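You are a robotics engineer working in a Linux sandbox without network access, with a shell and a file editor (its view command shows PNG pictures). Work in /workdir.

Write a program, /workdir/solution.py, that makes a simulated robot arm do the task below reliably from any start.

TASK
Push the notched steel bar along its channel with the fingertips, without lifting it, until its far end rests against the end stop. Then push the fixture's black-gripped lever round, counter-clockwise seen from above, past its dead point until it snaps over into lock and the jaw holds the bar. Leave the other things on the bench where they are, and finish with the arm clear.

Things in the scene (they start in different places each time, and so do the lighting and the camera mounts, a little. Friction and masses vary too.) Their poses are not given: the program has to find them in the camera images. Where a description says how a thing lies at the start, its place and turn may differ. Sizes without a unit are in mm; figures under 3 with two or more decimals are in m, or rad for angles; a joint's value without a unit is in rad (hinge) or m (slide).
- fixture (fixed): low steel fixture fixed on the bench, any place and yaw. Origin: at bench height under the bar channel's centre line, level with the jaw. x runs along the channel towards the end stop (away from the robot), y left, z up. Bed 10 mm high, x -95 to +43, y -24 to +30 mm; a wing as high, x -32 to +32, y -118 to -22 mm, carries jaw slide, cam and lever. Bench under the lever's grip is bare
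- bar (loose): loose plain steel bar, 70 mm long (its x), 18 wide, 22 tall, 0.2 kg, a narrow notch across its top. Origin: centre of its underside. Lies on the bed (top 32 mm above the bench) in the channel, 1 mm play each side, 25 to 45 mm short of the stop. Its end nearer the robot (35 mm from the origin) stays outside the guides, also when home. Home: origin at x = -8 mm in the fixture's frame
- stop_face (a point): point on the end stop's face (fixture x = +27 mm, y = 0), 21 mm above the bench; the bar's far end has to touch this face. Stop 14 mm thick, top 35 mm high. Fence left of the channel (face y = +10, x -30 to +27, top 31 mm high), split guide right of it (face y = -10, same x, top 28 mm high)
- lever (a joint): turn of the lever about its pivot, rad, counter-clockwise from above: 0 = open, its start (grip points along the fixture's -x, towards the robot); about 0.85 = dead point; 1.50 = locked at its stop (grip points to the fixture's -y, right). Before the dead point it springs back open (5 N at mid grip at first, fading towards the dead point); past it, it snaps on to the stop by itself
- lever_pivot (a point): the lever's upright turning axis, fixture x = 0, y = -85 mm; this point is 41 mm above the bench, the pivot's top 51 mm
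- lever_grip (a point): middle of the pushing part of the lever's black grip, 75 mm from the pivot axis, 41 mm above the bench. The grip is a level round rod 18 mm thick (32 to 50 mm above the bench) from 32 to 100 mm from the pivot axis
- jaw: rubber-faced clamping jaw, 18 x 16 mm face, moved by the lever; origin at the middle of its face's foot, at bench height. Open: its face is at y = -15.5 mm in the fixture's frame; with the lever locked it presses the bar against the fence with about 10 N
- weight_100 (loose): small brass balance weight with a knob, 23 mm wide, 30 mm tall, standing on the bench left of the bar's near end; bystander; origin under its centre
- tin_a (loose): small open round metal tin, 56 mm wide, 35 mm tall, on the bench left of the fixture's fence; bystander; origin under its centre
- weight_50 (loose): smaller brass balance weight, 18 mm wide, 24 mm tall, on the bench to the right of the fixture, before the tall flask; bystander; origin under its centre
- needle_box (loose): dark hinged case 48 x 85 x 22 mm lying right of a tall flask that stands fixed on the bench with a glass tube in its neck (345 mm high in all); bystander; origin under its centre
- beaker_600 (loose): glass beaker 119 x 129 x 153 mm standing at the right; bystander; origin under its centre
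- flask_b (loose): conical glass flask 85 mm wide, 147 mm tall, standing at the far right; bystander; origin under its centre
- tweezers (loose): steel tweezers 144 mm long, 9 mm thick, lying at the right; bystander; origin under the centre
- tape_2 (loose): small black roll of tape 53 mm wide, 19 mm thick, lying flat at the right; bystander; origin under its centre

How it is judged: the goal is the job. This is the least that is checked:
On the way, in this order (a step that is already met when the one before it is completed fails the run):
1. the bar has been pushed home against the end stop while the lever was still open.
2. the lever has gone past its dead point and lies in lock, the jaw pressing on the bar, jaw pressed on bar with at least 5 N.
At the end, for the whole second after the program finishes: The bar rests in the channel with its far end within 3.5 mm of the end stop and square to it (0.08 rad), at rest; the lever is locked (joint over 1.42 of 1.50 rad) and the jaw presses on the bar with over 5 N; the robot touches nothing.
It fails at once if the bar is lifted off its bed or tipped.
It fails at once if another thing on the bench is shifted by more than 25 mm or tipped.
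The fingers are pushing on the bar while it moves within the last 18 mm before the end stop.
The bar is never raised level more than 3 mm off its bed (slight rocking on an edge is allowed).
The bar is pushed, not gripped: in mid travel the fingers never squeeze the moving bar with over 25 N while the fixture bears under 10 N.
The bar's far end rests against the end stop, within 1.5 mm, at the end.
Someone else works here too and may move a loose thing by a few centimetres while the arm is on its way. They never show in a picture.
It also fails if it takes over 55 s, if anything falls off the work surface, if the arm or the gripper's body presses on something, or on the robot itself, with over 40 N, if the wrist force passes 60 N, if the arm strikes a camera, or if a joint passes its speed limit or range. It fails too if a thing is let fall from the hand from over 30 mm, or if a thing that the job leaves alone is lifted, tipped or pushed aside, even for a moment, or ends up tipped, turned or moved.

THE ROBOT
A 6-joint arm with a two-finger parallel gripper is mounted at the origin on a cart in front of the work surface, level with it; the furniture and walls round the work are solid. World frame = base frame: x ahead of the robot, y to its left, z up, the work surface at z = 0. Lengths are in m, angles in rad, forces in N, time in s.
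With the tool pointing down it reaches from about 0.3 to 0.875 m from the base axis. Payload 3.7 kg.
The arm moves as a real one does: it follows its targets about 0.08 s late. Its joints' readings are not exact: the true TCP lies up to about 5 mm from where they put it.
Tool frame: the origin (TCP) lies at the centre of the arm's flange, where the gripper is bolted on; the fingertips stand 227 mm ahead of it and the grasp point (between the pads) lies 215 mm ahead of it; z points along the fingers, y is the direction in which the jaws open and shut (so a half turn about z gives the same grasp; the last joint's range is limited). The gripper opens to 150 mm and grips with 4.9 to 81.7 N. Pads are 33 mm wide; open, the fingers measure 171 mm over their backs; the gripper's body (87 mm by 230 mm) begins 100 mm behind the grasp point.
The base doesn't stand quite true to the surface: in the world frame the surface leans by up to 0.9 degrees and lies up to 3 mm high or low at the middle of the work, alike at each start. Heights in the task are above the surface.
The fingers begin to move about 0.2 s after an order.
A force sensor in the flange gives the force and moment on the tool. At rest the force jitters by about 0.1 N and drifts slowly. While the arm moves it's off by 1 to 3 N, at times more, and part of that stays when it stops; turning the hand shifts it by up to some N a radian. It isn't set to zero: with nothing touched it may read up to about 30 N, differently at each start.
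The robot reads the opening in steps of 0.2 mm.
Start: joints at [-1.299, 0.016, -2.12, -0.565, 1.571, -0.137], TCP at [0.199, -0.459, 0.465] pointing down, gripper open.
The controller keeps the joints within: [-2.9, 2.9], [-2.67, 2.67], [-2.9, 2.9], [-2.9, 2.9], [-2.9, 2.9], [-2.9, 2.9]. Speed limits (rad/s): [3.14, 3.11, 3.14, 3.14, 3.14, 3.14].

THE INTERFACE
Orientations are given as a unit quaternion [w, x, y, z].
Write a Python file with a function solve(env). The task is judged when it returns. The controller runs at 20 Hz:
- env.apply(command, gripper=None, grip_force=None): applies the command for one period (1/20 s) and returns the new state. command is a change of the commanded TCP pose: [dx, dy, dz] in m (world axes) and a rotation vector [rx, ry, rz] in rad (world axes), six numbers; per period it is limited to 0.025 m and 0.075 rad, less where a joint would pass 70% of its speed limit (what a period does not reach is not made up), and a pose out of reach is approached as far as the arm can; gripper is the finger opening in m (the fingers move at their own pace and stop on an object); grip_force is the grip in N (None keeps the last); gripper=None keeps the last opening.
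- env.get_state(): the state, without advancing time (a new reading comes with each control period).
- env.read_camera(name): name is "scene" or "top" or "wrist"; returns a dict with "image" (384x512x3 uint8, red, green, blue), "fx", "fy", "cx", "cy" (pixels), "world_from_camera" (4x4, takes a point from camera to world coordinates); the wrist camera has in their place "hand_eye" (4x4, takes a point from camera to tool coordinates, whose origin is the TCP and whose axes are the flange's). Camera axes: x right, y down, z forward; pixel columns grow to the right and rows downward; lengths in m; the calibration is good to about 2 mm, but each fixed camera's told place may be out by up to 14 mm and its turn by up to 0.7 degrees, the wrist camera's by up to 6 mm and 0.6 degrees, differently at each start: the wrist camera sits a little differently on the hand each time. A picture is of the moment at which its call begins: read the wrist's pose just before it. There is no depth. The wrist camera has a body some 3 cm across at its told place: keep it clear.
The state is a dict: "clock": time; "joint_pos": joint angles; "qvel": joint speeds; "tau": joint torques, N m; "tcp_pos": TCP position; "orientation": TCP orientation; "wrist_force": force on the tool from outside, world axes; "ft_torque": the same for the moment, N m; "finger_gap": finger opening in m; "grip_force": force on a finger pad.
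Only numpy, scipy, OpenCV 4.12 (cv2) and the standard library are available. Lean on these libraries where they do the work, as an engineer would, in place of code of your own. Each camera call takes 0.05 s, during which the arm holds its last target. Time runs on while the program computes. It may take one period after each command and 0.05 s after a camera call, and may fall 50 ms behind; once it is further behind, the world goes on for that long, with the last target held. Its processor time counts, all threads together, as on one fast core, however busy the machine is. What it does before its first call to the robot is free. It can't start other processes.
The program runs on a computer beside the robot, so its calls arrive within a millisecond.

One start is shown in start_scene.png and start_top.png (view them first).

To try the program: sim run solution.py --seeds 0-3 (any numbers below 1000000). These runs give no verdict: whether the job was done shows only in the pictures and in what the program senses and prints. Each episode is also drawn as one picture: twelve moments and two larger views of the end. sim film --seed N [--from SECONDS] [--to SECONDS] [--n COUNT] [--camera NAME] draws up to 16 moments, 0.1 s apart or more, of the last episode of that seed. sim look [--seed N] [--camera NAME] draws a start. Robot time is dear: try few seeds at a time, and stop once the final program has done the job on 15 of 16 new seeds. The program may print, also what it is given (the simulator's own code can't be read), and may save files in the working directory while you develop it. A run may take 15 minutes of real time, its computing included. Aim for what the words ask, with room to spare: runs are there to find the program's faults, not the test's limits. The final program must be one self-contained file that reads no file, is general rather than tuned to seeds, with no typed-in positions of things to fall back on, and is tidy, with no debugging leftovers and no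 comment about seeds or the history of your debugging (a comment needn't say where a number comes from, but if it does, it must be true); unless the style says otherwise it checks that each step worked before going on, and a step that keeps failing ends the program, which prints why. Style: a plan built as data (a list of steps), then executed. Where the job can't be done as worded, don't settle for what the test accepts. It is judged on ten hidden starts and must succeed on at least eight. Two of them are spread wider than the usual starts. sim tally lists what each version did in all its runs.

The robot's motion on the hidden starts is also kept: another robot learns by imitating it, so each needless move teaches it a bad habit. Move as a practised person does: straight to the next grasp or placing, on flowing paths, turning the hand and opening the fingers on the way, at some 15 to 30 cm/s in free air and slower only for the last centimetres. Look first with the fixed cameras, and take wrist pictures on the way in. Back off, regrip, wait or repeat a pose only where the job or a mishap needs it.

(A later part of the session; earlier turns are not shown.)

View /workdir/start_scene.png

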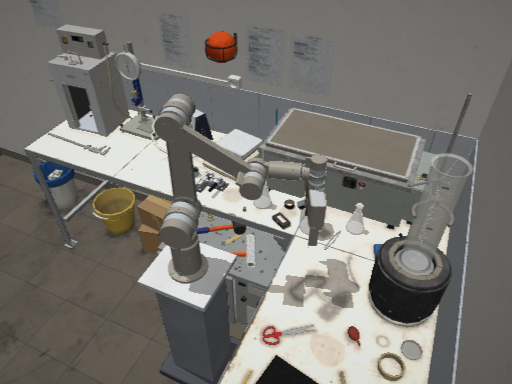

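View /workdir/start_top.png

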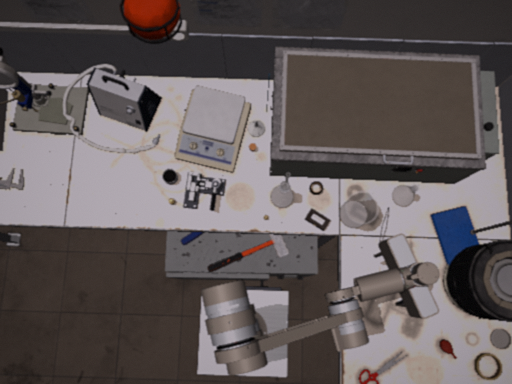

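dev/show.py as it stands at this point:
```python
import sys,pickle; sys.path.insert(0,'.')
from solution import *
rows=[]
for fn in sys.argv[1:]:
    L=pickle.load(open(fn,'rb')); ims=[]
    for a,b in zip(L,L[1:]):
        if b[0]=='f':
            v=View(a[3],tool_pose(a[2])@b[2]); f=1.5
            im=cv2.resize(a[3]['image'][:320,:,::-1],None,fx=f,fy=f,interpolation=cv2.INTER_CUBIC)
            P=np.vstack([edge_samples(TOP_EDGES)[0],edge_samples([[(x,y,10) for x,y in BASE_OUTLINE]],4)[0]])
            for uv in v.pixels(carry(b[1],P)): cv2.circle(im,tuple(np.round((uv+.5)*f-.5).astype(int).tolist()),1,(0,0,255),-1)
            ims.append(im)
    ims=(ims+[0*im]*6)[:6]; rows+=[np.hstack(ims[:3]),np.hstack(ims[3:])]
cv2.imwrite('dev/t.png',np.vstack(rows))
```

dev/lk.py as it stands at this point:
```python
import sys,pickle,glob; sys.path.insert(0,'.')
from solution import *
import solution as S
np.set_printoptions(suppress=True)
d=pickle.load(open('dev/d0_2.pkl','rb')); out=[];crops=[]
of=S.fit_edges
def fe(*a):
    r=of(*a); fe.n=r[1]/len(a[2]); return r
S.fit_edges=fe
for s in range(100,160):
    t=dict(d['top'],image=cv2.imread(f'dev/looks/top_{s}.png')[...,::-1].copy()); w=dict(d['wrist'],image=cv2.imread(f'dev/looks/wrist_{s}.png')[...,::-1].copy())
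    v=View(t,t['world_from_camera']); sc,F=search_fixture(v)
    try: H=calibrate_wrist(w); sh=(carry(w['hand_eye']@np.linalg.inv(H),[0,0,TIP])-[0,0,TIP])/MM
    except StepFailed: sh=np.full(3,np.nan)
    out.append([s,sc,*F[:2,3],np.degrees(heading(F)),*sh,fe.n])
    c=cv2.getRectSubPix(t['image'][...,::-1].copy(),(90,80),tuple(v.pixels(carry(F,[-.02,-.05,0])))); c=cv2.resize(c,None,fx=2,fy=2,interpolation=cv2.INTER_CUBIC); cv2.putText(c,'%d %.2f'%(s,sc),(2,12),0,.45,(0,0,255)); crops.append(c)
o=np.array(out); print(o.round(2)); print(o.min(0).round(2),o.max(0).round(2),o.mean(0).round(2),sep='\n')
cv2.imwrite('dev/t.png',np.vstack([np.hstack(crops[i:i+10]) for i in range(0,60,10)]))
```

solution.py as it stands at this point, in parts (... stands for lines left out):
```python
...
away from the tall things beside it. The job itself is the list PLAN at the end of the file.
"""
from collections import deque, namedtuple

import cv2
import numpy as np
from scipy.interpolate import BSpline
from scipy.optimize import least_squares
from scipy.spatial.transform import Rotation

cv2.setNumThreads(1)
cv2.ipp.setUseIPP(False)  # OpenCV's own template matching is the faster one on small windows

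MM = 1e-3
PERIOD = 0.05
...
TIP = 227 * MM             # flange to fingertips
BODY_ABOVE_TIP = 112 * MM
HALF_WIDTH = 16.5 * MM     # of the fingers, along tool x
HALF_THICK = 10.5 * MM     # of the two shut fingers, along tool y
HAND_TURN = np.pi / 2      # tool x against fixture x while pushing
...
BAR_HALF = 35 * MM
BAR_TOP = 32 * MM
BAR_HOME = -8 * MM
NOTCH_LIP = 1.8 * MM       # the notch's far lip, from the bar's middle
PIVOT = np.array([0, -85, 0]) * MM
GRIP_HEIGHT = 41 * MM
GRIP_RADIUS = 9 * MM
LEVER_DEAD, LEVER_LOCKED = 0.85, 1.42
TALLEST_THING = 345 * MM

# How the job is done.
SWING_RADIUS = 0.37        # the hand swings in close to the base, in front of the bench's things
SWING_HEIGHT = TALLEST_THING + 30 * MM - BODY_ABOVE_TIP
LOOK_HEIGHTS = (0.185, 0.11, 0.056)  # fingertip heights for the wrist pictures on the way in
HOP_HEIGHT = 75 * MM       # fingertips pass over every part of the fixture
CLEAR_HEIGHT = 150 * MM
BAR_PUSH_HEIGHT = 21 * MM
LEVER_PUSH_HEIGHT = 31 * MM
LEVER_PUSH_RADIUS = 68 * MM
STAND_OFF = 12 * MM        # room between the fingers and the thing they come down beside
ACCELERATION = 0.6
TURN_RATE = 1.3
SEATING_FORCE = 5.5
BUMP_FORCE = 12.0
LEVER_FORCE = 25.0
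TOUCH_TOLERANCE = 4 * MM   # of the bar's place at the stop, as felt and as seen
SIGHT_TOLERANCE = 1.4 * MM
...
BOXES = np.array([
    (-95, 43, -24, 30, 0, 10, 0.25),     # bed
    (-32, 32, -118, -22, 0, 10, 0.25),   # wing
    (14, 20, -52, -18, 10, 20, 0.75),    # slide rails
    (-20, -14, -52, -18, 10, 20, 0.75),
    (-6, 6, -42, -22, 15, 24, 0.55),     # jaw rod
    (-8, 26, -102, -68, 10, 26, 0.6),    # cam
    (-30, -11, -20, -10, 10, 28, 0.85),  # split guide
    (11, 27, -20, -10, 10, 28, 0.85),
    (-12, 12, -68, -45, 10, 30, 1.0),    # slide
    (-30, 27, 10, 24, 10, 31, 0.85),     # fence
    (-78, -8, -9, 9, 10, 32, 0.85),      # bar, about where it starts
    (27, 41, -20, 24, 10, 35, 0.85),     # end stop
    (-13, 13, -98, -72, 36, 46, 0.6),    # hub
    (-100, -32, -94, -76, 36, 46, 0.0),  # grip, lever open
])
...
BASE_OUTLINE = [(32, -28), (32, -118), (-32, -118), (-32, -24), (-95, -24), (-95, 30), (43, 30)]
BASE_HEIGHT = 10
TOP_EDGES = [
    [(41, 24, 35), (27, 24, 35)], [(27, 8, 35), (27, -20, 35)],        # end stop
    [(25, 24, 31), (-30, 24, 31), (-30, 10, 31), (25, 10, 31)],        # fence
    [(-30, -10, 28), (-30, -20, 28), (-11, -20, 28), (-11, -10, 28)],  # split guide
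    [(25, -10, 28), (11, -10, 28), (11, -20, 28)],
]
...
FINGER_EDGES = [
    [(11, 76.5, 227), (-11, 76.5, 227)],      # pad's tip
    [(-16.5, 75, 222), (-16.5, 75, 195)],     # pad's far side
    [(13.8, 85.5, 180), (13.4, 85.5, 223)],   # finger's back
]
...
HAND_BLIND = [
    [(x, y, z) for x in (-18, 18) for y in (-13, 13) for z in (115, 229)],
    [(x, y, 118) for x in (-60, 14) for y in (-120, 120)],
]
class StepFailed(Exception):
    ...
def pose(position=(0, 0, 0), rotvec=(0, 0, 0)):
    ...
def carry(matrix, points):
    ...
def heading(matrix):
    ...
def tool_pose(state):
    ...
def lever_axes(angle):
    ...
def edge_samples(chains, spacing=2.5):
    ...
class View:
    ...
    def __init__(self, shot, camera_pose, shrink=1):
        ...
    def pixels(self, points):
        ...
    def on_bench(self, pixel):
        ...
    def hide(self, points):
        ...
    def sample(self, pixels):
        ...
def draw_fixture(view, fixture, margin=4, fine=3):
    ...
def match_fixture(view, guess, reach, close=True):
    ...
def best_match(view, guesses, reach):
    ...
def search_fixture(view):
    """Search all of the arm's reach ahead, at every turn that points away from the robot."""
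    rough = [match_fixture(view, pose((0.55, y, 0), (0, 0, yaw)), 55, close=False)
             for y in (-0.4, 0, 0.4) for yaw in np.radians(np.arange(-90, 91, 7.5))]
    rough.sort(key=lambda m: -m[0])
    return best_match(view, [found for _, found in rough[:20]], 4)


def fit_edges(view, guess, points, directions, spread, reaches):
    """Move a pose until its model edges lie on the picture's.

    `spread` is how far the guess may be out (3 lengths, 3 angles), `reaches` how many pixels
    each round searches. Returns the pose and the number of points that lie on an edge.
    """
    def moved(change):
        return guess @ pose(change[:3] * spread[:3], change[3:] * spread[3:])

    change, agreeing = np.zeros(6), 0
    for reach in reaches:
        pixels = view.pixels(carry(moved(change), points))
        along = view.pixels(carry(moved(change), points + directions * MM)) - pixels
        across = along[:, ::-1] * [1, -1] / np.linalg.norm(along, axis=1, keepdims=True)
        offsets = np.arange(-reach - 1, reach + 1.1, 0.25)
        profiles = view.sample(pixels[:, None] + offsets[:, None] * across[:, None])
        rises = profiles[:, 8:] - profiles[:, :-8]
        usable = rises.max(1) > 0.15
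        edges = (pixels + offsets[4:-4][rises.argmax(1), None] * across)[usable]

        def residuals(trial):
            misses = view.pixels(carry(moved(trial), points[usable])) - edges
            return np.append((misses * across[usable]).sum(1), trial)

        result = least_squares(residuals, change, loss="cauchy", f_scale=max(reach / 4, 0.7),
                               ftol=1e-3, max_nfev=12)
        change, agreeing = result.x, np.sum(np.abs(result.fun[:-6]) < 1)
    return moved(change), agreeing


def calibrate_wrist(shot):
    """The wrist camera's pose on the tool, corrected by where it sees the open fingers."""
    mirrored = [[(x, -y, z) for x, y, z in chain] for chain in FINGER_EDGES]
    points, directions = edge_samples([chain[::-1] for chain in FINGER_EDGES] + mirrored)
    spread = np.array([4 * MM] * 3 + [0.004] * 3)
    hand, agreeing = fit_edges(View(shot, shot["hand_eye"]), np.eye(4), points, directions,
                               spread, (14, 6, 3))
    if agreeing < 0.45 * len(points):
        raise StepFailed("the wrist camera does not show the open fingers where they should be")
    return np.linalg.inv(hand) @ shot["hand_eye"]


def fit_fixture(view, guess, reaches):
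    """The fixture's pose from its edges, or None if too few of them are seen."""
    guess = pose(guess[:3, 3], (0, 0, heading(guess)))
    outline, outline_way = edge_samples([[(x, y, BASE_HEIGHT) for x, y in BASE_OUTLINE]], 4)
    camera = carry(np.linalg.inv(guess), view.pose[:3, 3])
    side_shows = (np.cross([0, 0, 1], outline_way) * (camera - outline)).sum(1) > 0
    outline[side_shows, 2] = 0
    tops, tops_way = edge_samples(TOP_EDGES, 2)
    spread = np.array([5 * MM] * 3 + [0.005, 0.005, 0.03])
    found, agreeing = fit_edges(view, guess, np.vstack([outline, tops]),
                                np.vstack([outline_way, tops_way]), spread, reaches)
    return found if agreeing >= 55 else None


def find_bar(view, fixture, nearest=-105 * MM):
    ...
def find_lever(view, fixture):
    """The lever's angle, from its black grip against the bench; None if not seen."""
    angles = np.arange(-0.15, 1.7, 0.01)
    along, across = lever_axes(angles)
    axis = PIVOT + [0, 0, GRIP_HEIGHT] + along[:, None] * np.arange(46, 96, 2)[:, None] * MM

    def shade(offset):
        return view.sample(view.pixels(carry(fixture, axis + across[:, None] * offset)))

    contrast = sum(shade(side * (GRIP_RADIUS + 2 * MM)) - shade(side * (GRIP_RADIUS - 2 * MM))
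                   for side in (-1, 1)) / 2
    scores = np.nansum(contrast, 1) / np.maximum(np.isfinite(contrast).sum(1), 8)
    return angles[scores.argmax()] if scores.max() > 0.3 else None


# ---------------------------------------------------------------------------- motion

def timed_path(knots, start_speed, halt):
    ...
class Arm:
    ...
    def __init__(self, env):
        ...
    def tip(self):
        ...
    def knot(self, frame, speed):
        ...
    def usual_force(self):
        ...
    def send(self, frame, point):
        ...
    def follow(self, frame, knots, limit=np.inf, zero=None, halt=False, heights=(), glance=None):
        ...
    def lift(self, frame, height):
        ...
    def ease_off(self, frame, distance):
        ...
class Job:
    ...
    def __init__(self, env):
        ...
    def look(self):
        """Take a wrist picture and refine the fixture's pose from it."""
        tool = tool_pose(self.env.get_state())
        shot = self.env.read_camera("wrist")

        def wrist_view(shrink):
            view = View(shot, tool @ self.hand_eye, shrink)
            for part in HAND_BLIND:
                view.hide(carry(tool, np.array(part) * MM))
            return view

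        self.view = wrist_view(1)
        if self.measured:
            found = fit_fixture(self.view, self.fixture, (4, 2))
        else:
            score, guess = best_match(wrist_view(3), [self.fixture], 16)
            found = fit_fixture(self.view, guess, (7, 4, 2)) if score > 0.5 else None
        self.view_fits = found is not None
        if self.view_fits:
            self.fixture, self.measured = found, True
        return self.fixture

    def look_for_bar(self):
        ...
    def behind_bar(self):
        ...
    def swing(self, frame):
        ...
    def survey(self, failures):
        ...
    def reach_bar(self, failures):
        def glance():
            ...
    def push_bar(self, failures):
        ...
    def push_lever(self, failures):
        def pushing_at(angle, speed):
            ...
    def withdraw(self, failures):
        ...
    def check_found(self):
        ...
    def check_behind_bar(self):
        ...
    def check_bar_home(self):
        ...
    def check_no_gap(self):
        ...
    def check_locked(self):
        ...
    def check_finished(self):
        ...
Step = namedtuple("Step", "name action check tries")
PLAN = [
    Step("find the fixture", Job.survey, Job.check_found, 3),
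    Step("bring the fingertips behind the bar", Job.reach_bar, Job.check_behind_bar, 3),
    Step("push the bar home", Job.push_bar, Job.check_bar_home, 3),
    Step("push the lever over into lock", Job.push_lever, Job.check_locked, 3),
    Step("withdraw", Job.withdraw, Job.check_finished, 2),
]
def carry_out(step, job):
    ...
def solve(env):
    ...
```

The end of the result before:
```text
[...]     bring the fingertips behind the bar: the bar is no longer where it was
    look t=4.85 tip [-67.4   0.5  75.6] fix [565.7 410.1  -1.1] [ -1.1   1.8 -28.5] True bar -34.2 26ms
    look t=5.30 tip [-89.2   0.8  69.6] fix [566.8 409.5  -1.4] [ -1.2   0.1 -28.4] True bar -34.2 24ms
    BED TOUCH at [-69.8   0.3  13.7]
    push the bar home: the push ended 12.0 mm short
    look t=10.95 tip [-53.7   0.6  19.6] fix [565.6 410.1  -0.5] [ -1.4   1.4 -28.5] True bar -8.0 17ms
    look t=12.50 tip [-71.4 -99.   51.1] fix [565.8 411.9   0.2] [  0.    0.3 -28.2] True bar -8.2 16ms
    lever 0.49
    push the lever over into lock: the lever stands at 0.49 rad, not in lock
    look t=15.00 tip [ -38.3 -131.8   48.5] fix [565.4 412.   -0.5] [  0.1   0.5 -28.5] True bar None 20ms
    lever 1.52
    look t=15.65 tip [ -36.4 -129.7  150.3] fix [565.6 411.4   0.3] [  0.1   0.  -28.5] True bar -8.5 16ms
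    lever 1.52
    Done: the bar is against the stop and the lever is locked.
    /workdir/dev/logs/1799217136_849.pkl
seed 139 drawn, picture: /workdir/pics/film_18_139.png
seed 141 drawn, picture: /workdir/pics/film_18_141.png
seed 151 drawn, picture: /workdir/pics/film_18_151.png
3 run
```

```bash
cd /workdir; python3 dev/show.py dev/logs/*_2875.pkl dev/logs/*_849.pkl
```

View /workdir/dev/t.png

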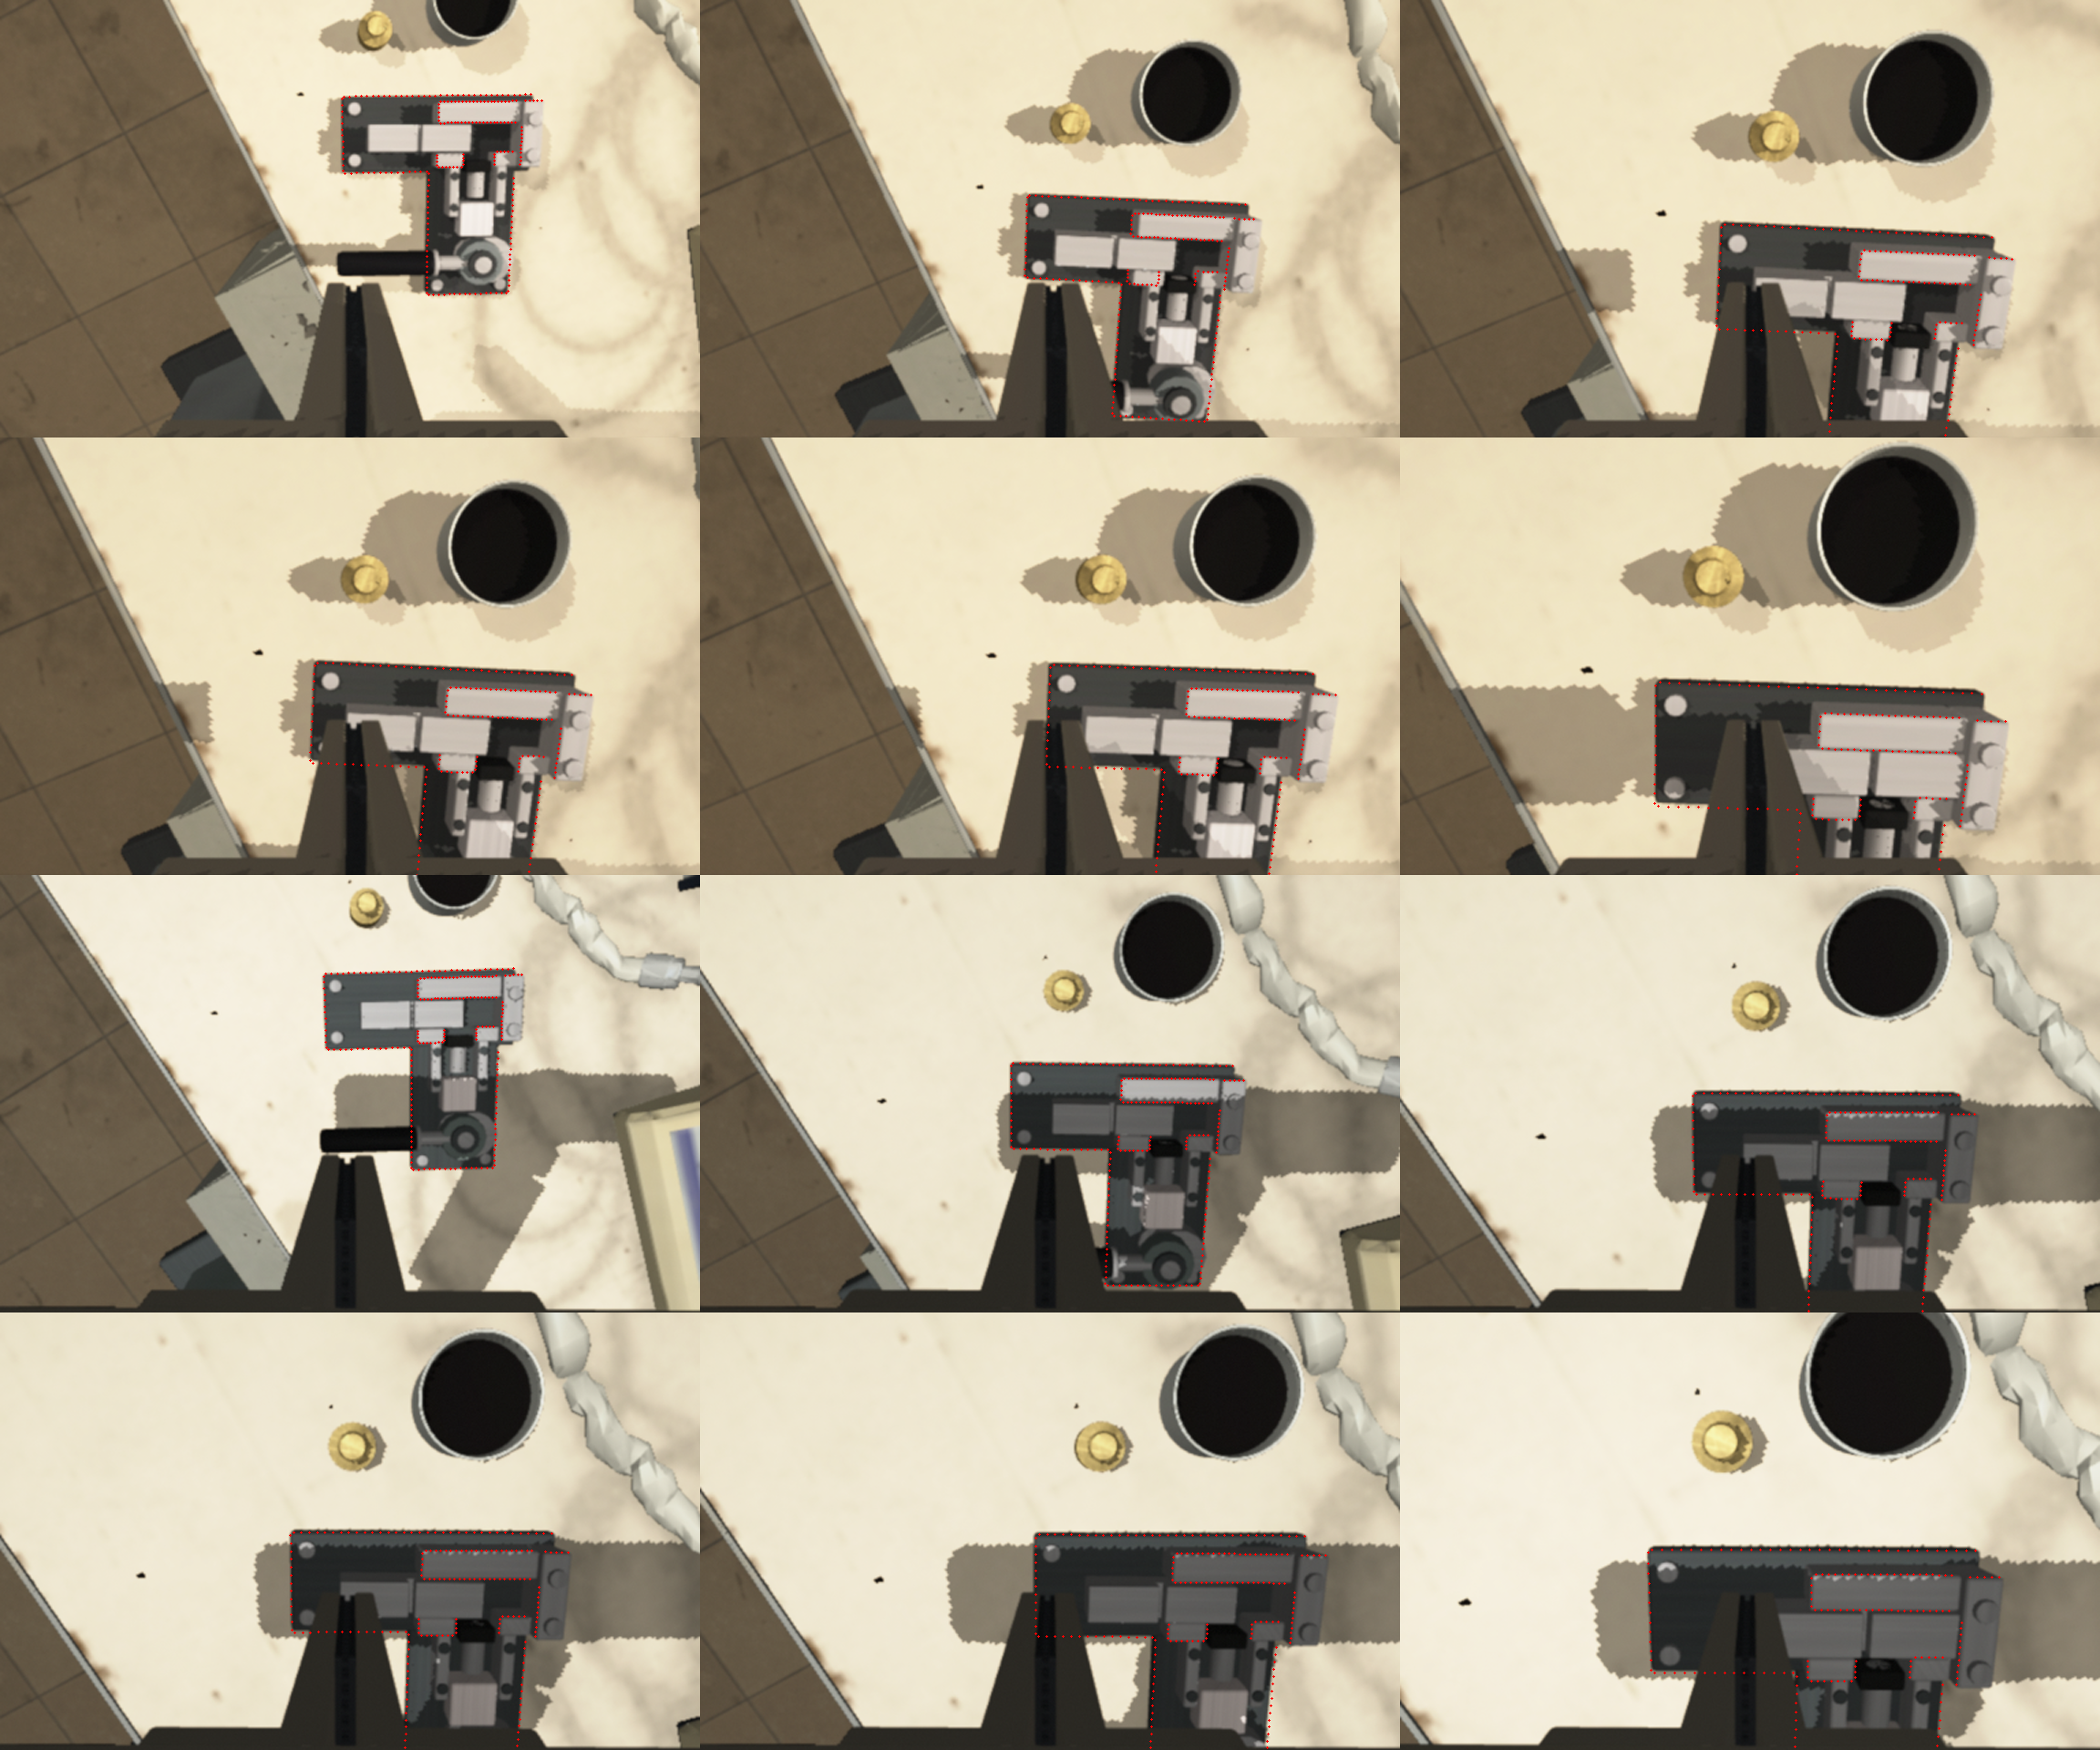

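```bash
cd /workdir; cat > dev/chk.py <<'E'
import sys,pickle,glob; sys.path.insert(0,'.')
from solution import *
np.set_printoptions(suppress=True)
for fn in sorted(glob.glob('dev/logs/*.pkl')):
    L=pickle.load(open(fn,'rb')); T=tool_pose(L[0][2]); rmin=9; clr=9
    for a in L:
        if a[0]=='a':
            T[:3,3]+=a[1][:3]; T[:3,:3]=pose(rotvec=a[1][3:])[:3,:3]@T[:3,:3]; M=tool_pose(a[2]); rmin=min(rmin,np.hypot(*M[:2,3]))
            fl=carry(np.linalg.inv(M),[[.505,-.13,z] for z in np.arange(0,.346,.01)])
            for lo,hi in (((-.044,-.115,0),(.044,.115,.115)),((-.02,-.086,.1),(.02,.086,.227))):
                clr=min(clr,np.linalg.norm(fl-np.clip(fl,lo,hi),axis=1).min())
    H=[a for a in L if a[0]=='f'][0][2]; D=np.linalg.inv(L[1][3]['hand_eye'])@H
    print(fn[-9:],'drift',((M[:3,3]-T[:3,3])/MM).round(1),np.degrees(Rotation.from_matrix(M[:3,:3]@T[:3,:3].T).as_rotvec()).round(2),'rmin %.3f flask %.3f'%(rmin,clr),'cam',(D[:3,3]/MM).round(1),np.degrees(Rotation.from_matrix(D[:3,:3]).as_rotvec()).round(2))
L=pickle.load(open(glob.glob('dev/logs/*_2875.pkl')[0],'rb')); c=L[1][3]; H=[a for a in L if a[0]=='f'][0][2]; v=View(c,H)
im=cv2.resize(c['image'][150:330,:,::-1],None,fx=3,fy=3,interpolation=cv2.INTER_CUBIC)
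P=edge_samples(FINGER_EDGES)[0]
for uv in v.pixels(np.vstack([P,P*[1,-1,1]])): cv2.circle(im,tuple(np.round((uv-[0,150]+.5)*3-.5).astype(int).tolist()),1,(0,0,255),-1)
cv2.imwrite('dev/t.png',im)
E
python3 dev/chk.py
```

View /workdir/dev/t.png

```text
_2501.pkl drift [-0.3 -0.5  0.3] [ 0.05 -0.4  -0.03] rmin 0.354 flask 0.064 cam [-2.9 -1.9  1.4] [0.08 0.14 0.29]
_2104.pkl drift [ 0.3 -0.5 -0.3] [-0.01 -0.26 -0.02] rmin 0.356 flask 0.049 cam [-1.7  1.   3.1] [0.03 0.15 0.08]
1_192.pkl drift [-0.2 -0.6  0.4] [ 0.14 -0.36 -0.02] rmin 0.350 flask 0.081 cam [-2.8 -2.5 -1.4] [ 0.04  0.06 -0.36]
_5587.pkl drift [-0.2 -0.4  0.6] [ 0.14 -0.34 -0.01] rmin 0.350 flask 0.080 cam [-1.   3.8 -4. ] [ 0.04 -0.02  0.33]
5_949.pkl drift [ 0.5 -0.3 -0.3] [ 0.01 -0.24  0.  ] rmin 0.356 flask 0.049 cam [ 2.  -0.4  2.3] [ 0.09  0.09 -0.  ]
6_849.pkl drift [-0.2 -0.4  0.8] [ 0.19 -0.35  0.  ] rmin 0.349 flask 0.080 cam [-0.7 -1.9  1.9] [ 0.    0.02 -0.26]
_2875.pkl drift [-0.2 -0.4  0.7] [ 0.2  -0.36 -0.01] rmin 0.348 flask 0.086 cam [-5.4 -5.2  2.7] [ 0.09  0.43 -2.28]
```

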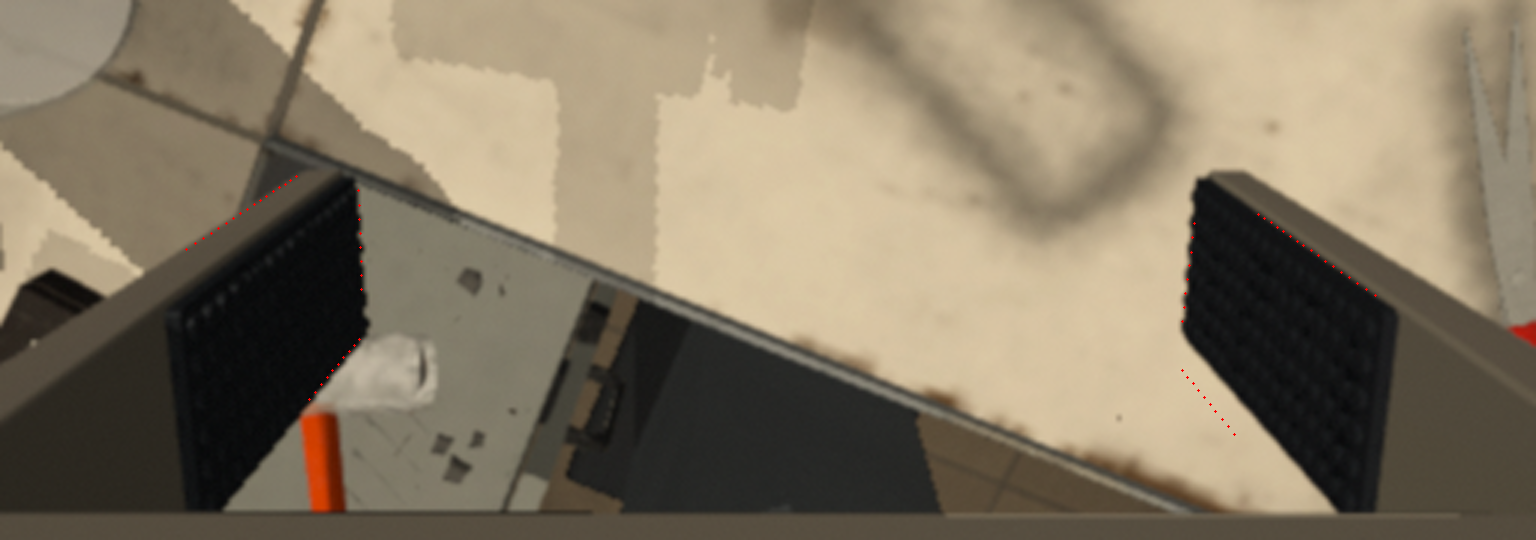

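```bash
cd /workdir; python3 - <<'E'
s=open('solution.py').read()
def rep(a,b):
    global s
    assert s.count(a)==1,(s.count(a),a)
    s=s.replace(a,b)
def block(start,end,new):
    global s
    i=s.index(start); j=s.index(end,i); s=s[:i]+new+s[j:]
block("def fit_edges","def calibrate_wrist",'''def edge_offsets(view, pixels, across, reach):
    """How far across each model point the picture's edge lies, in pixels; NaN if none does.

    Edges are picked by contrast, which shadows spare, and placed by plain brightness.
    The search centres on the one shift of the whole model that meets the most contrast.
    """
    offsets = np.arange(-reach - 1, reach + 1.1, 0.25)
    profiles = view.sample(pixels[:, None] + offsets[:, None] * across[:, None])
    offsets = offsets[4:-4]
    contrast = np.nan_to_num(profiles[:, 8:] - profiles[:, :-8])
    rises = np.nan_to_num(np.exp(profiles[:, 8:]) - np.exp(profiles[:, :-8]))

    shifts = np.mgrid[-reach:reach + 1, -reach:reach + 1].reshape(2, -1)
    expected = np.clip(across @ shifts, -reach, reach)
    met = np.take_along_axis(maximum_filter1d(np.clip(contrast, 0, 0.6), 11),
                             np.round((expected + reach) * 4).astype(int), 1)
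    votes = met.sum(0) - 0.1 * np.linalg.norm(shifts, axis=0)
    contrast *= np.abs(offsets - expected[:, [votes.argmax()]]) <= 4

    rises *= np.abs(offsets - offsets[contrast.argmax(1), None]) <= 1
    usable = np.isfinite(profiles).all(1) & (contrast.max(1) > 0.15)
    return np.where(usable, offsets[rises.argmax(1)], np.nan)


def fit_edges(view, guess, points, directions, spread, reaches):
    """Move a pose until its model edges lie on the picture's.

    `spread` is how far the guess may be out (3 lengths, 3 angles), `reaches` how many pixels
    each round searches. Returns the pose and the number of points that lie on an edge.
    """
    def moved(change):
        return guess @ pose(change[:3] * spread[:3], change[3:] * spread[3:])

    change, agreeing = np.zeros(6), 0
    for reach in reaches:
        pixels = view.pixels(carry(moved(change), points))
        along = view.pixels(carry(moved(change), points + directions * MM)) - pixels
        across = along[:, ::-1] * [1, -1] / np.linalg.norm(along, axis=1, keepdims=True)
        offsets = edge_offsets(view, pixels, across, reach)
        slack = max(reach / 4, 0.7)

        def residuals(trial):
            shifts = view.pixels(carry(moved(trial), points)) - pixels
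            misses = ((shifts * across).sum(1) - offsets)[np.isfinite(offsets)]
            softened = np.sign(misses) * slack * np.sqrt(np.log1p((misses / slack) ** 2))
            return np.append(softened, trial)

        result = least_squares(residuals, change, ftol=1e-3, max_nfev=12)
        change, agreeing = result.x, np.sum(np.abs(result.fun[:-6]) < 0.75)
    return moved(change), agreeing


''')
rep("from scipy.optimize","from scipy.ndimage import maximum_filter1d\nfrom scipy.optimize")
rep("spread, (14, 6, 3))","spread, (14, 5, 3))")
rep("self.fixture, (4, 2))","self.fixture, (7, 3, 2))")
rep("guess, (7, 4, 2))","guess, (7, 3, 2))")
open('solution.py','w').write(s)
E
sed -i 's/fe.n=r\[1\]\/len(a\[2\])/fe.n=r[1]\/len(a[2]); fe.r=np.degrees(heading(r[0]))/; s/\*sh,fe.n\]/*sh,fe.n,fe.r]/; s/print(o.round(2)); //' dev/lk.py; python3 dev/lk.py
cat > dev/replay.py <<'E'
import sys,pickle,glob,time; sys.path.insert(0,'.')
from solution import *
import solution as S
np.set_printoptions(suppress=True,linewidth=200)
of=S.fit_edges
def fe(*a):
    r=of(*a); fe.n=r[1]; return r
S.fit_edges=fe
for fn in sorted(glob.glob('dev/logs/*.pkl'))+sorted(glob.glob('dev/old/*.pkl')):
    L=pickle.load(open(fn,'rb')); C=[a for a in L if a[0]=='c']
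    class E:
        i=0
        def get_state(s): return C[s.i][2]
        def read_camera(s,n): s.i+=1; return C[s.i-1][3]
    e=E(); j=Job(e); j.survey(0); print(fn,fe.n)
    A=[a[2] for a in L if a[0]=='a']; tips=np.array([carry(tool_pose(s),[0,0,TIP]) for s in A]); low=tips[tips[:,2].argmin()]
    while e.i<len(C) and C[e.i][1]=='wrist':
        t=time.process_time(); j.look(); t=time.process_time()-t; b=find_bar(j.view,j.fixture); l=find_lever(j.view,j.fixture)
        print('  ',(j.fixture[:3,3]/MM).round(1),np.degrees(Rotation.from_matrix(j.fixture[:3,:3]).as_euler('xyz')).round(1),fe.n,b and round(b/MM,1),l and round(l,2),'lowest tip',(carry(np.linalg.inv(j.fixture),low)/MM).round(1),'%.0fms'%(t*1e3))
E
python3 dev/replay.py
```

```text
[100.     0.8    0.44   0.13 -32.58  -4.74  -6.7   -4.03   0.71  -0.34]
[159.     0.94   0.58   0.44   4.92   7.44   7.03   7.07   1.     0.35]
[129.5    0.89   0.52   0.29 -14.81   1.53   1.24   1.35   0.9    0.02]
dev/logs/1799216524_2501.pkl 61
   [517.7 208.5  -2. ] [  0.1   0.3 -30.7] 211 -36.2 None lowest tip [-51.3  -1.3  15.1] 25ms
   [519.  207.2  -2.8] [ -0.2   0.3 -30.7] 158 -36.5 None lowest tip [-53.   -0.9  15.9] 19ms
   [520.  206.   -5.6] [  0.    0.4 -30.5] 133 -36.5 None lowest tip [-54.5  -0.1  18.6] 24ms
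   [519.1 207.   -2.5] [ -0.2   0.2 -30.3] 115 -6.7 None lowest tip [-53.2  -0.4  15.7] 23ms
   [519.4 208.2  -2.1] [  0.1   0.3 -30.9] 87 None 1.52 lowest tip [-52.9  -2.1  15.2] 20ms
   [518.1 208.7  -0.9] [  0.1   0.4 -30.8] 119 -8.0 1.53 lowest tip [-51.5  -1.8  14. ] 19ms
dev/logs/1799216528_2104.pkl 62
   [523.3 159.1  -3.1] [  0.2   0.2 -11.3] 216 -51.0 0.01 lowest tip [-53.5  -1.7  18.3] 23ms
   [524.1 158.3  -2.4] [  0.2   0.3 -11.2] 149 -50.7 0.0 lowest tip [-54.5  -0.9  17.7] 22ms
   [524.6 158.3  -1.5] [ -0.1   0.1 -10.9] 113 -50.7 None lowest tip [-54.9  -0.8  16.9] 20ms
   [524.2 157.9  -2.7] [  0.   -0.1 -10.9] 61 -6.5 None lowest tip [-54.5  -0.3  18.3] 19ms
   [524.8 159.5  -2.1] [  0.    0.3 -11.6] 87 None 1.52 lowest tip [-54.9  -2.6  17.3] 21ms
   [523.8 159.4  -1. ] [  0.2   0.3 -11.6] 122 -8.0 1.54 lowest tip [-53.9  -2.4  16.2] 19ms
dev/logs/1799216531_192.pkl 61
   [523.9 350.8  -0. ] [ -0.1   0.4 -27.8] 200 -40.7 None lowest tip [-53.4  -2.1  16.6] 22ms
   [524.3 349.3  -0.5] [ -0.3   0.3 -28. ] 168 -41.0 None lowest tip [-54.4  -1.1  17. ] 18ms
   [524.9 348.7  -1.1] [ -0.1   0.4 -27.8] 159 -41.0 None lowest tip [-55.2  -0.6  17.6] 18ms
   [524.5 349.1   1.4] [ -0.2   0.3 -27.9] 118 -8.2 None lowest tip [-54.6  -0.9  15.3] 18ms
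   [524.  350.    1.9] [  0.    0.3 -28.5] 99 -8.0 1.52 lowest tip [-53.8  -1.9  14.7] 19ms
   [523.5 350.3   3.8] [ -0.1   0.2 -28.4] 125 -8.2 1.53 lowest tip [-53.2  -1.9  13. ] 19ms
dev/logs/1799216531_5587.pkl 65
   [566.  370.6   0. ] [  0.1   0.3 -28.3] 209 -40.5 0.01 lowest tip [-53.1  -0.6  16.5] 24ms
   [567.  370.1   0.3] [ -0.    0.3 -28.3] 171 -40.7 None lowest tip [-54.2  -0.7  16.1] 19ms
   [567.9 369.6  -0.9] [ -0.1   0.3 -28.2] 147 -41.0 None lowest tip [-55.2  -0.7  17.4] 19ms
   [567.6 370.2   1.5] [ -0.3   0.3 -28.2] 112 -8.2 None lowest tip [-54.6  -1.   15. ] 20ms
   [566.7 371.   -0.1] [  0.1   0.4 -28.7] 102 None 1.52 lowest tip [-53.6  -1.6  16.5] 21ms
   [566.  371.4   2.9] [  0.    0.2 -28.7] 130 -8.2 1.53 lowest tip [-52.7  -1.7  13.7] 20ms
dev/logs/1799217135_949.pkl 67
   [523.9 153.2  -3.5] [ 0.1 -0.1 -7.5] 192 -43.5 0.02 lowest tip [-67.6  -1.1  13.7] 26ms
   [524.6 152.2  -3.5] [ 0.2 -0.  -7.4] 169 -43.2 None lowest tip [-68.4   0.   13.7] 25ms
   [525.3 152.2  -1.8] [ 0.4  0.2 -7.5] 134 -43.5 None lowest tip [-69.2  -0.2  11.6] 23ms
   [525.2 152.   -2.4] [ 0.3  0.2 -7.5] 131 -43.5 None lowest tip [-69.1   0.1  12.2] 19ms
   [525.6 152.3  -2.2] [ 0.2  0.2 -7.3] 126 -43.5 None lowest tip [-69.4  -0.1  12. ] 20ms
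   [525.5 152.2  -0.1] [ 0.1  0.1 -7.4] 88 -8.0 None lowest tip [-69.3  -0.1  10.1] 22ms
   [525.1 153.5  -1.1] [ 0.3  0.3 -7.3] 117 -8.2 0.54 lowest tip [-68.8  -1.3  10.8] 21ms
   [525.  153.6  -1.3] [ 0.1  0.2 -7.7] 94 None 1.52 lowest tip [-68.7  -1.8  11.1] 19ms
   [524.3 153.5  -0.9] [ 0.1  0.1 -7.7] 118 -8.2 1.54 lowest tip [-68.   -1.7  10.8] 18ms
dev/logs/1799217136_849.pkl 65
   [566.2 410.8   0.5] [  0.1   0.2 -28.6] 222 -34.0 0.01 lowest tip [-68.7  -0.5  11.7] 24ms
   [566.4 410.5   1.5] [  0.2   0.2 -28.5] 170 -33.7 None lowest tip [-68.9  -0.3  10.7] 20ms
   [566.3 410.6   1.8] [ -0.2   0.3 -28.6] 166 -34.0 None lowest tip [-68.8  -0.4  10.2] 20ms
   [566.3 410.6   1.7] [ -0.2   0.4 -28.7] 169 -34.0 None lowest tip [-68.9  -0.5  10.3] 20ms
   [566.9 410.2   0.5] [ -0.1   0.2 -28.6] 160 -34.2 None lowest tip [-69.6  -0.3  11.7] 19ms
   [566.2 410.5   1.7] [ -0.3   0.3 -28.5] 135 -8.2 None lowest tip [-68.8  -0.3  10.3] 23ms
   [565.8 411.9   1.9] [  0.2   0.3 -28.3] 127 -8.2 0.49 lowest tip [-67.9  -0.9  10.2] 20ms
   [565.5 411.8   1.3] [  0.1   0.2 -28.6] 104 None 1.52 lowest tip [-67.6  -1.1  10.9] 20ms
   [565.6 411.4   2.3] [  0.    0.2 -28.6] 128 -8.5 1.52 lowest tip [-67.9  -0.8  10. ] 18ms
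dev/logs/1799217138_2875.pkl 61
   [512.1 416.7   0.7] [ -0.    0.3 -24.9] 206 -42.2 0.01 lowest tip [-68.3   4.1  12. ] 22ms
   [513.  416.3   0.9] [ -0.1   0.4 -25. ] 163 -42.2 None lowest tip [-69.3   4.   11.7] 21ms
   [514.  415.9  -0.1] [ -0.2   0.4 -24.9] 136 -42.2 None lowest tip [-70.4   4.1  12.7] 20ms
   [514.1 415.6  -1.1] [ -0.1   0.4 -25. ] 139 -42.2 None lowest tip [-70.6   4.3  13.7] 20ms
   [514.3 415.4  -1.3] [ -0.2   0.5 -25. ] 150 -42.2 None lowest tip [-70.9   4.3  13.9] 21ms
   [513.7 416.8   3.4] [ -0.4   0.3 -24.7] 101 -8.7 None lowest tip [-69.7   3.5   9.4] 23ms
   [513.1 417.1   1.1] [  0.3   0.5 -25. ] 131 -8.2 0.42 lowest tip [-69.1   3.4  11.4] 21ms
   [512.9 417.6   0.8] [  0.1   0.3 -25.2] 89 None 1.55 lowest tip [-68.7   2.7  11.9] 20ms
   [512.2 417.2   2. ] [  0.1   0.4 -25.3] 129 -8.5 None lowest tip [-68.2   3.2  10.5] 19ms
dev/old/1799216304_2501.pkl 61
   [518.  208.3  -1.9] [  0.2   0.4 -30.7] 208 -36.5 None lowest tip [-51.6  -0.   18.7] 23ms
   [519.1 207.2  -2.6] [ -0.    0.3 -30.5] 159 -36.2 None lowest tip [-53.    0.4  19.4] 21ms
   [520.3 205.7  -5.7] [ -0.    0.4 -30.4] 134 -36.5 None lowest tip [-54.9   1.2  22.5] 28ms
   [519.  207.   -2.5] [ -0.2   0.2 -30.4] 116 -6.7 None lowest tip [-53.1   0.7  19.4] 24ms
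   [519.  207.   -2.6] [ -0.2   0.2 -30.3] 117 -6.7 None lowest tip [-53.    0.8  19.5] 24ms
   [519.  207.1  -2.4] [ -0.2   0.3 -30.3] 110 -6.7 None lowest tip [-53.    0.7  19.3] 25ms
dev/old/1799216304_441.pkl 65
   [540.2 367.5  -0.4] [0.4 0.4 1.2] 211 -46.7 0.02 lowest tip [-55.8  -1.8  20. ] 24ms
   [540.9 367.3   0.2] [0.2 0.3 1.1] 173 -46.7 None lowest tip [-56.4  -1.8  19.4] 20ms
   [541.  367.4   1. ] [0.1 0.2 1.3] 140 -46.5 None lowest tip [-56.5  -1.7  18.8] 19ms
   [541.1 367.3   1.9] [-0.   0.1  1.6] 68 -8.2 None lowest tip [-56.6  -1.3  17.9] 21ms
   [540.5 368.2   0.5] [0.2 0.4 1.1] 102 None 1.52 lowest tip [-56.   -2.7  19.2] 20ms
   [540.  368.1   0.9] [0.1 0.3 1.1] 113 -8.2 1.52 lowest tip [-55.5  -2.7  18.8] 20ms
```

```bash
cd /workdir; python3 - <<'E'
s=open('solution.py').read()
def rep(a,b):
    global s
    assert s.count(a)==1,(s.count(a),a)
    s=s.replace(a,b)
rep("[0.005, 0.005, 0.03]","[0.02, 0.02, 0.03]")
rep("[4 * MM] * 3 + [0.004] * 3","[4 * MM] * 3 + [0.005] * 3")
rep("BAR_PUSH_HEIGHT = 21 * MM","BAR_PUSH_HEIGHT = 22 * MM")
rep("LEVER_PUSH_HEIGHT = 31 * MM","LEVER_PUSH_HEIGHT = 32 * MM")
rep('''    contrast = sum(shade(side * (GRIP_RADIUS + 2 * MM)) - shade(side * (GRIP_RADIUS - 2 * MM))
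                   for side in (-1, 1)) / 2
    scores = np.nansum(contrast, 1) / np.maximum(np.isfinite(contrast).sum(1), 8)
''','''    contrast = np.hstack([shade(side * (GRIP_RADIUS + 2 * MM))
                          - shade(side * (GRIP_RADIUS - 2 * MM)) for side in (-1, 1)])
    scores = np.nansum(contrast, 1) / np.maximum(np.isfinite(contrast).sum(1), 30)
''')
open('solution.py','w').write(s)
E
python3 dev/replay.py; python3 dev/lk.py
```

```text
dev/logs/1799216524_2501.pkl 61
   [517.6 208.9  -2. ] [  0.3   1.3 -30.6] 210 -36.5 None lowest tip [-51.2  -1.4  14.2] 25ms
   [518.6 207.6  -2.6] [ -0.3   1.6 -30.8] 168 -36.7 None lowest tip [-52.8  -1.1  14.6] 21ms
   [519.7 206.3  -5. ] [  0.    1.3 -30.6] 136 -37.0 None lowest tip [-54.5  -0.4  17.1] 22ms
   [519.3 206.9  -2.4] [ -0.3   1.9 -30.7] 126 -7.7 None lowest tip [-53.8  -0.7  14. ] 21ms
   [519.1 208.5  -1.3] [  0.5   2.  -30.6] 102 None 1.5 lowest tip [-52.9  -1.8  12.9] 20ms
   [517.9 209.1  -1.2] [  0.2   2.  -30.6] 129 -8.2 1.49 lowest tip [-51.5  -1.7  12.8] 17ms
dev/logs/1799216528_2104.pkl 63
   [523.  159.6  -2.6] [  0.6   1.2 -11.2] 216 -51.2 0.01 lowest tip [-53.4  -1.8  17. ] 25ms
   [524.  158.6  -3. ] [  0.7   1.3 -11.1] 163 -51.2 0.0 lowest tip [-54.6  -1.   17.2] 19ms
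   [524.5 158.3  -2.4] [  0.1   1.4 -11.1] 117 -51.2 None lowest tip [-55.2  -0.9  16.5] 19ms
   [524.1 158.   -2.5] [  0.1  -0.8 -10.7] 62 -6.0 None lowest tip [-54.2  -0.2  18.7] 21ms
   [524.4 159.6  -1.9] [  0.2   1.8 -11.3] 96 None 1.5 lowest tip [-54.9  -2.4  15.8] 21ms
   [523.5 159.8  -1. ] [  0.6   1.5 -11.3] 123 -8.2 1.5 lowest tip [-53.9  -2.3  15.1] 21ms
dev/logs/1799216531_192.pkl 61
   [523.5 351.1  -0.8] [ -0.4   1.7 -27.8] 202 -41.2 None lowest tip [-53.3  -2.2  16. ] 23ms
   [523.9 349.4  -1. ] [ -0.8   1.6 -28.1] 189 -41.2 None lowest tip [-54.4  -1.3  16.4] 19ms
   [524.5 349.   -1.2] [ -0.2   1.4 -27.9] 169 -41.2 None lowest tip [-55.1  -0.8  16.7] 19ms
   [524.3 349.1   0.8] [ -0.4   1.1 -28. ] 120 -8.2 None lowest tip [-54.7  -1.   15.1] 20ms
   [523.8 350.3   1.2] [ -0.2   1.6 -28.2] 97 -8.2 1.5 lowest tip [-53.8  -2.   14.2] 19ms
   [523.3 350.6   2.6] [ -0.8   1.  -28.3] 132 -8.2 1.51 lowest tip [-53.   -2.2  13.3] 20ms
dev/logs/1799216531_5587.pkl 64
   [565.8 371.    0.3] [  0.5   1.6 -28.2] 210 -41.0 0.0 lowest tip [-53.1  -0.7  15. ] 24ms
   [566.8 370.2  -0.1] [ -0.1   1.4 -28.3] 179 -41.2 None lowest tip [-54.3  -0.7  15.5] 17ms
   [567.7 369.7  -1. ] [ -0.3   1.1 -28.4] 151 -41.2 None lowest tip [-55.2  -0.9  16.7] 19ms
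   [567.3 370.    0.7] [ -0.5   1.2 -28.4] 118 -8.2 None lowest tip [-54.8  -1.   14.8] 22ms
   [566.5 371.2   0.2] [  0.4   1.5 -28.4] 104 None 1.51 lowest tip [-53.6  -1.4  15.2] 21ms
   [565.8 371.5   1.4] [ -0.6   1.5 -28.6] 144 -8.5 1.5 lowest tip [-52.8  -1.7  14. ] 19ms
dev/logs/1799217135_949.pkl 69
   [524.1 153.6  -3. ] [ 0.5 -0.5 -7.5] 189 -43.2 0.02 lowest tip [-67.6  -1.3  13.6] 28ms
   [524.7 152.5  -3.4] [ 0.6 -0.3 -7.3] 165 -43.2 None lowest tip [-68.4  -0.1  13.8] 26ms
   [525.4 152.6  -2.3] [ 1.3  1.2 -7.4] 140 -44.2 None lowest tip [-69.4  -0.3  10.9] 21ms
   [525.3 152.2  -2.8] [ 0.9  0.9 -7.4] 138 -44.0 None lowest tip [-69.3  -0.   11.7] 18ms
   [525.7 152.4  -3.2] [ 1.   1.1 -7.3] 137 -44.0 None lowest tip [-69.8  -0.1  11.9] 17ms
   [525.4 152.2  -1.3] [ 0.2  1.1 -7.5] 98 -8.0 None lowest tip [-69.4  -0.2  10. ] 22ms
   [525.  153.7  -1.2] [ 0.4  1.4 -7.2] 122 -8.5 0.53 lowest tip [-68.8  -1.3   9.6] 21ms
   [525.  153.7  -1. ] [ 0.4  0.5 -7.6] 97 None 1.51 lowest tip [-68.8  -1.8  10.4] 18ms
   [524.3 153.8  -0.8] [ 0.4  0.5 -7.6] 118 -8.2 1.51 lowest tip [-68.   -1.8  10.3] 17ms
dev/logs/1799217136_849.pkl 65
   [566.1 411.1   0.7] [  0.2   0.7 -28.5] 222 -34.2 0.01 lowest tip [-68.6  -0.6  10.9] 21ms
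   [566.3 410.8   1.6] [  0.5   0.9 -28.4] 176 -34.0 None lowest tip [-68.8  -0.3   9.7] 21ms
   [566.  410.6   1.3] [ -0.4   1.3 -28.6] 174 -34.2 None lowest tip [-68.8  -0.4   9.6] 19ms
   [566.  410.6   1.3] [ -0.6   1.4 -28.8] 171 -34.2 None lowest tip [-68.8  -0.5   9.4] 16ms
   [566.8 410.3   0.5] [ -0.1   0.7 -28.6] 160 -34.2 None lowest tip [-69.5  -0.4  11. ] 20ms
   [565.9 410.4   1.1] [ -0.7   1.3 -28.8] 147 -8.2 None lowest tip [-68.7  -0.4   9.8] 18ms
   [565.6 412.    1.5] [  0.    1.2 -28.2] 128 -8.2 0.48 lowest tip [-67.8  -0.9   9.5] 18ms
   [565.4 412.    1.3] [  0.2   0.8 -28.5] 102 None 1.51 lowest tip [-67.5  -1.   10.1] 18ms
   [565.6 411.5   2. ] [  0.1   0.6 -28.6] 129 -8.5 1.5 lowest tip [-67.8  -0.9   9.7] 16ms
dev/logs/1799217138_2875.pkl 60
   [511.8 417.2  -0.1] [ -0.2   2.1 -24.8] 211 -42.7 0.0 lowest tip [-68.2   3.9  10.7] 23ms
   [512.6 416.6   0.7] [ -0.4   1.9 -25.1] 178 -42.7 None lowest tip [-69.1   3.8  10. ] 18ms
   [513.6 416.   -0.7] [ -0.3   1.7 -25.1] 148 -42.5 None lowest tip [-70.3   3.9  11.7] 21ms
   [513.3 416.2  -0.2] [ -0.4   2.  -25.1] 151 -42.5 None lowest tip [-69.9   3.8  10.9] 21ms
   [514.  415.5  -1.9] [ -0.3   1.5 -25.1] 153 -42.5 None lowest tip [-70.8   4.2  13.1] 22ms
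   [513.4 416.6   2.6] [ -0.9   1.6 -25.1] 106 -8.7 None lowest tip [-69.8   3.4   8.6] 25ms
   [512.7 417.4   1.4] [  0.5   2.3 -24.7] 165 -8.7 None lowest tip [-68.9   3.6   8.9] 21ms
   [512.7 417.8   1.2] [  0.3   2.1 -25. ] 101 None 1.51 lowest tip [-68.7   2.9   9.3] 19ms
   [511.9 417.7   1. ] [  0.1   1.8 -25. ] 129 -8.7 1.5 lowest tip [-68.    3.3   9.9] 18ms
dev/old/1799216304_2501.pkl 61
   [517.8 208.7  -2.1] [  0.3   1.8 -30.6] 211 -37.0 None lowest tip [-51.7  -0.2  17.6] 24ms
   [518.9 207.3  -3.4] [ -0.    1.4 -30.6] 159 -36.7 None lowest tip [-53.3   0.4  19.2] 20ms
   [520.1 205.9  -5.5] [ -0.2   1.3 -30.6] 136 -37.0 None lowest tip [-55.    1.   21.4] 19ms
   [519.2 206.9  -2.4] [ -0.4   1.9 -30.8] 130 -7.7 None lowest tip [-53.8   0.4  17.7] 27ms
   [519.2 206.9  -2.3] [ -0.3   1.8 -30.7] 129 -7.7 None lowest tip [-53.8   0.4  17.8] 19ms
   [519.2 206.9  -2.4] [ -0.3   1.9 -30.7] 130 -7.7 None lowest tip [-53.8   0.4  17.7] 18ms
dev/old/1799216304_441.pkl 64
   [539.8 368.    0.6] [0.9 1.2 1.3] 214 -47.0 0.01 lowest tip [-55.7  -2.   18.3] 22ms
   [540.7 367.5   0.2] [0.4 1.4 1.2] 177 -47.2 -0.01 lowest tip [-56.6  -1.9  18.5] 17ms
   [541.  367.6   0.5] [0.7 1.5 1.4] 148 -47.2 None lowest tip [-56.9  -1.7  18.1] 17ms
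   [540.9 367.    0.1] [-0.3  1.6  1.4] 77 -8.0 None lowest tip [-56.9  -1.4  18.3] 18ms
   [540.1 368.4   0.9] [0.7 1.4 1.3] 107 None 1.51 lowest tip [-56.   -2.5  17.7] 18ms
   [539.7 368.4   1.2] [0.7 1.5 1.3] 122 -8.5 1.5 lowest tip [-55.6  -2.6  17.3] 17ms
[100.     0.8    0.44   0.13 -32.58  -4.78  -6.67  -4.03   0.71  -0.38]
[159.     0.94   0.58   0.44   4.92   7.44   7.05   7.07   1.     0.38]
[129.5    0.89   0.52   0.29 -14.81   1.52   1.25   1.36   0.9    0.02]
```

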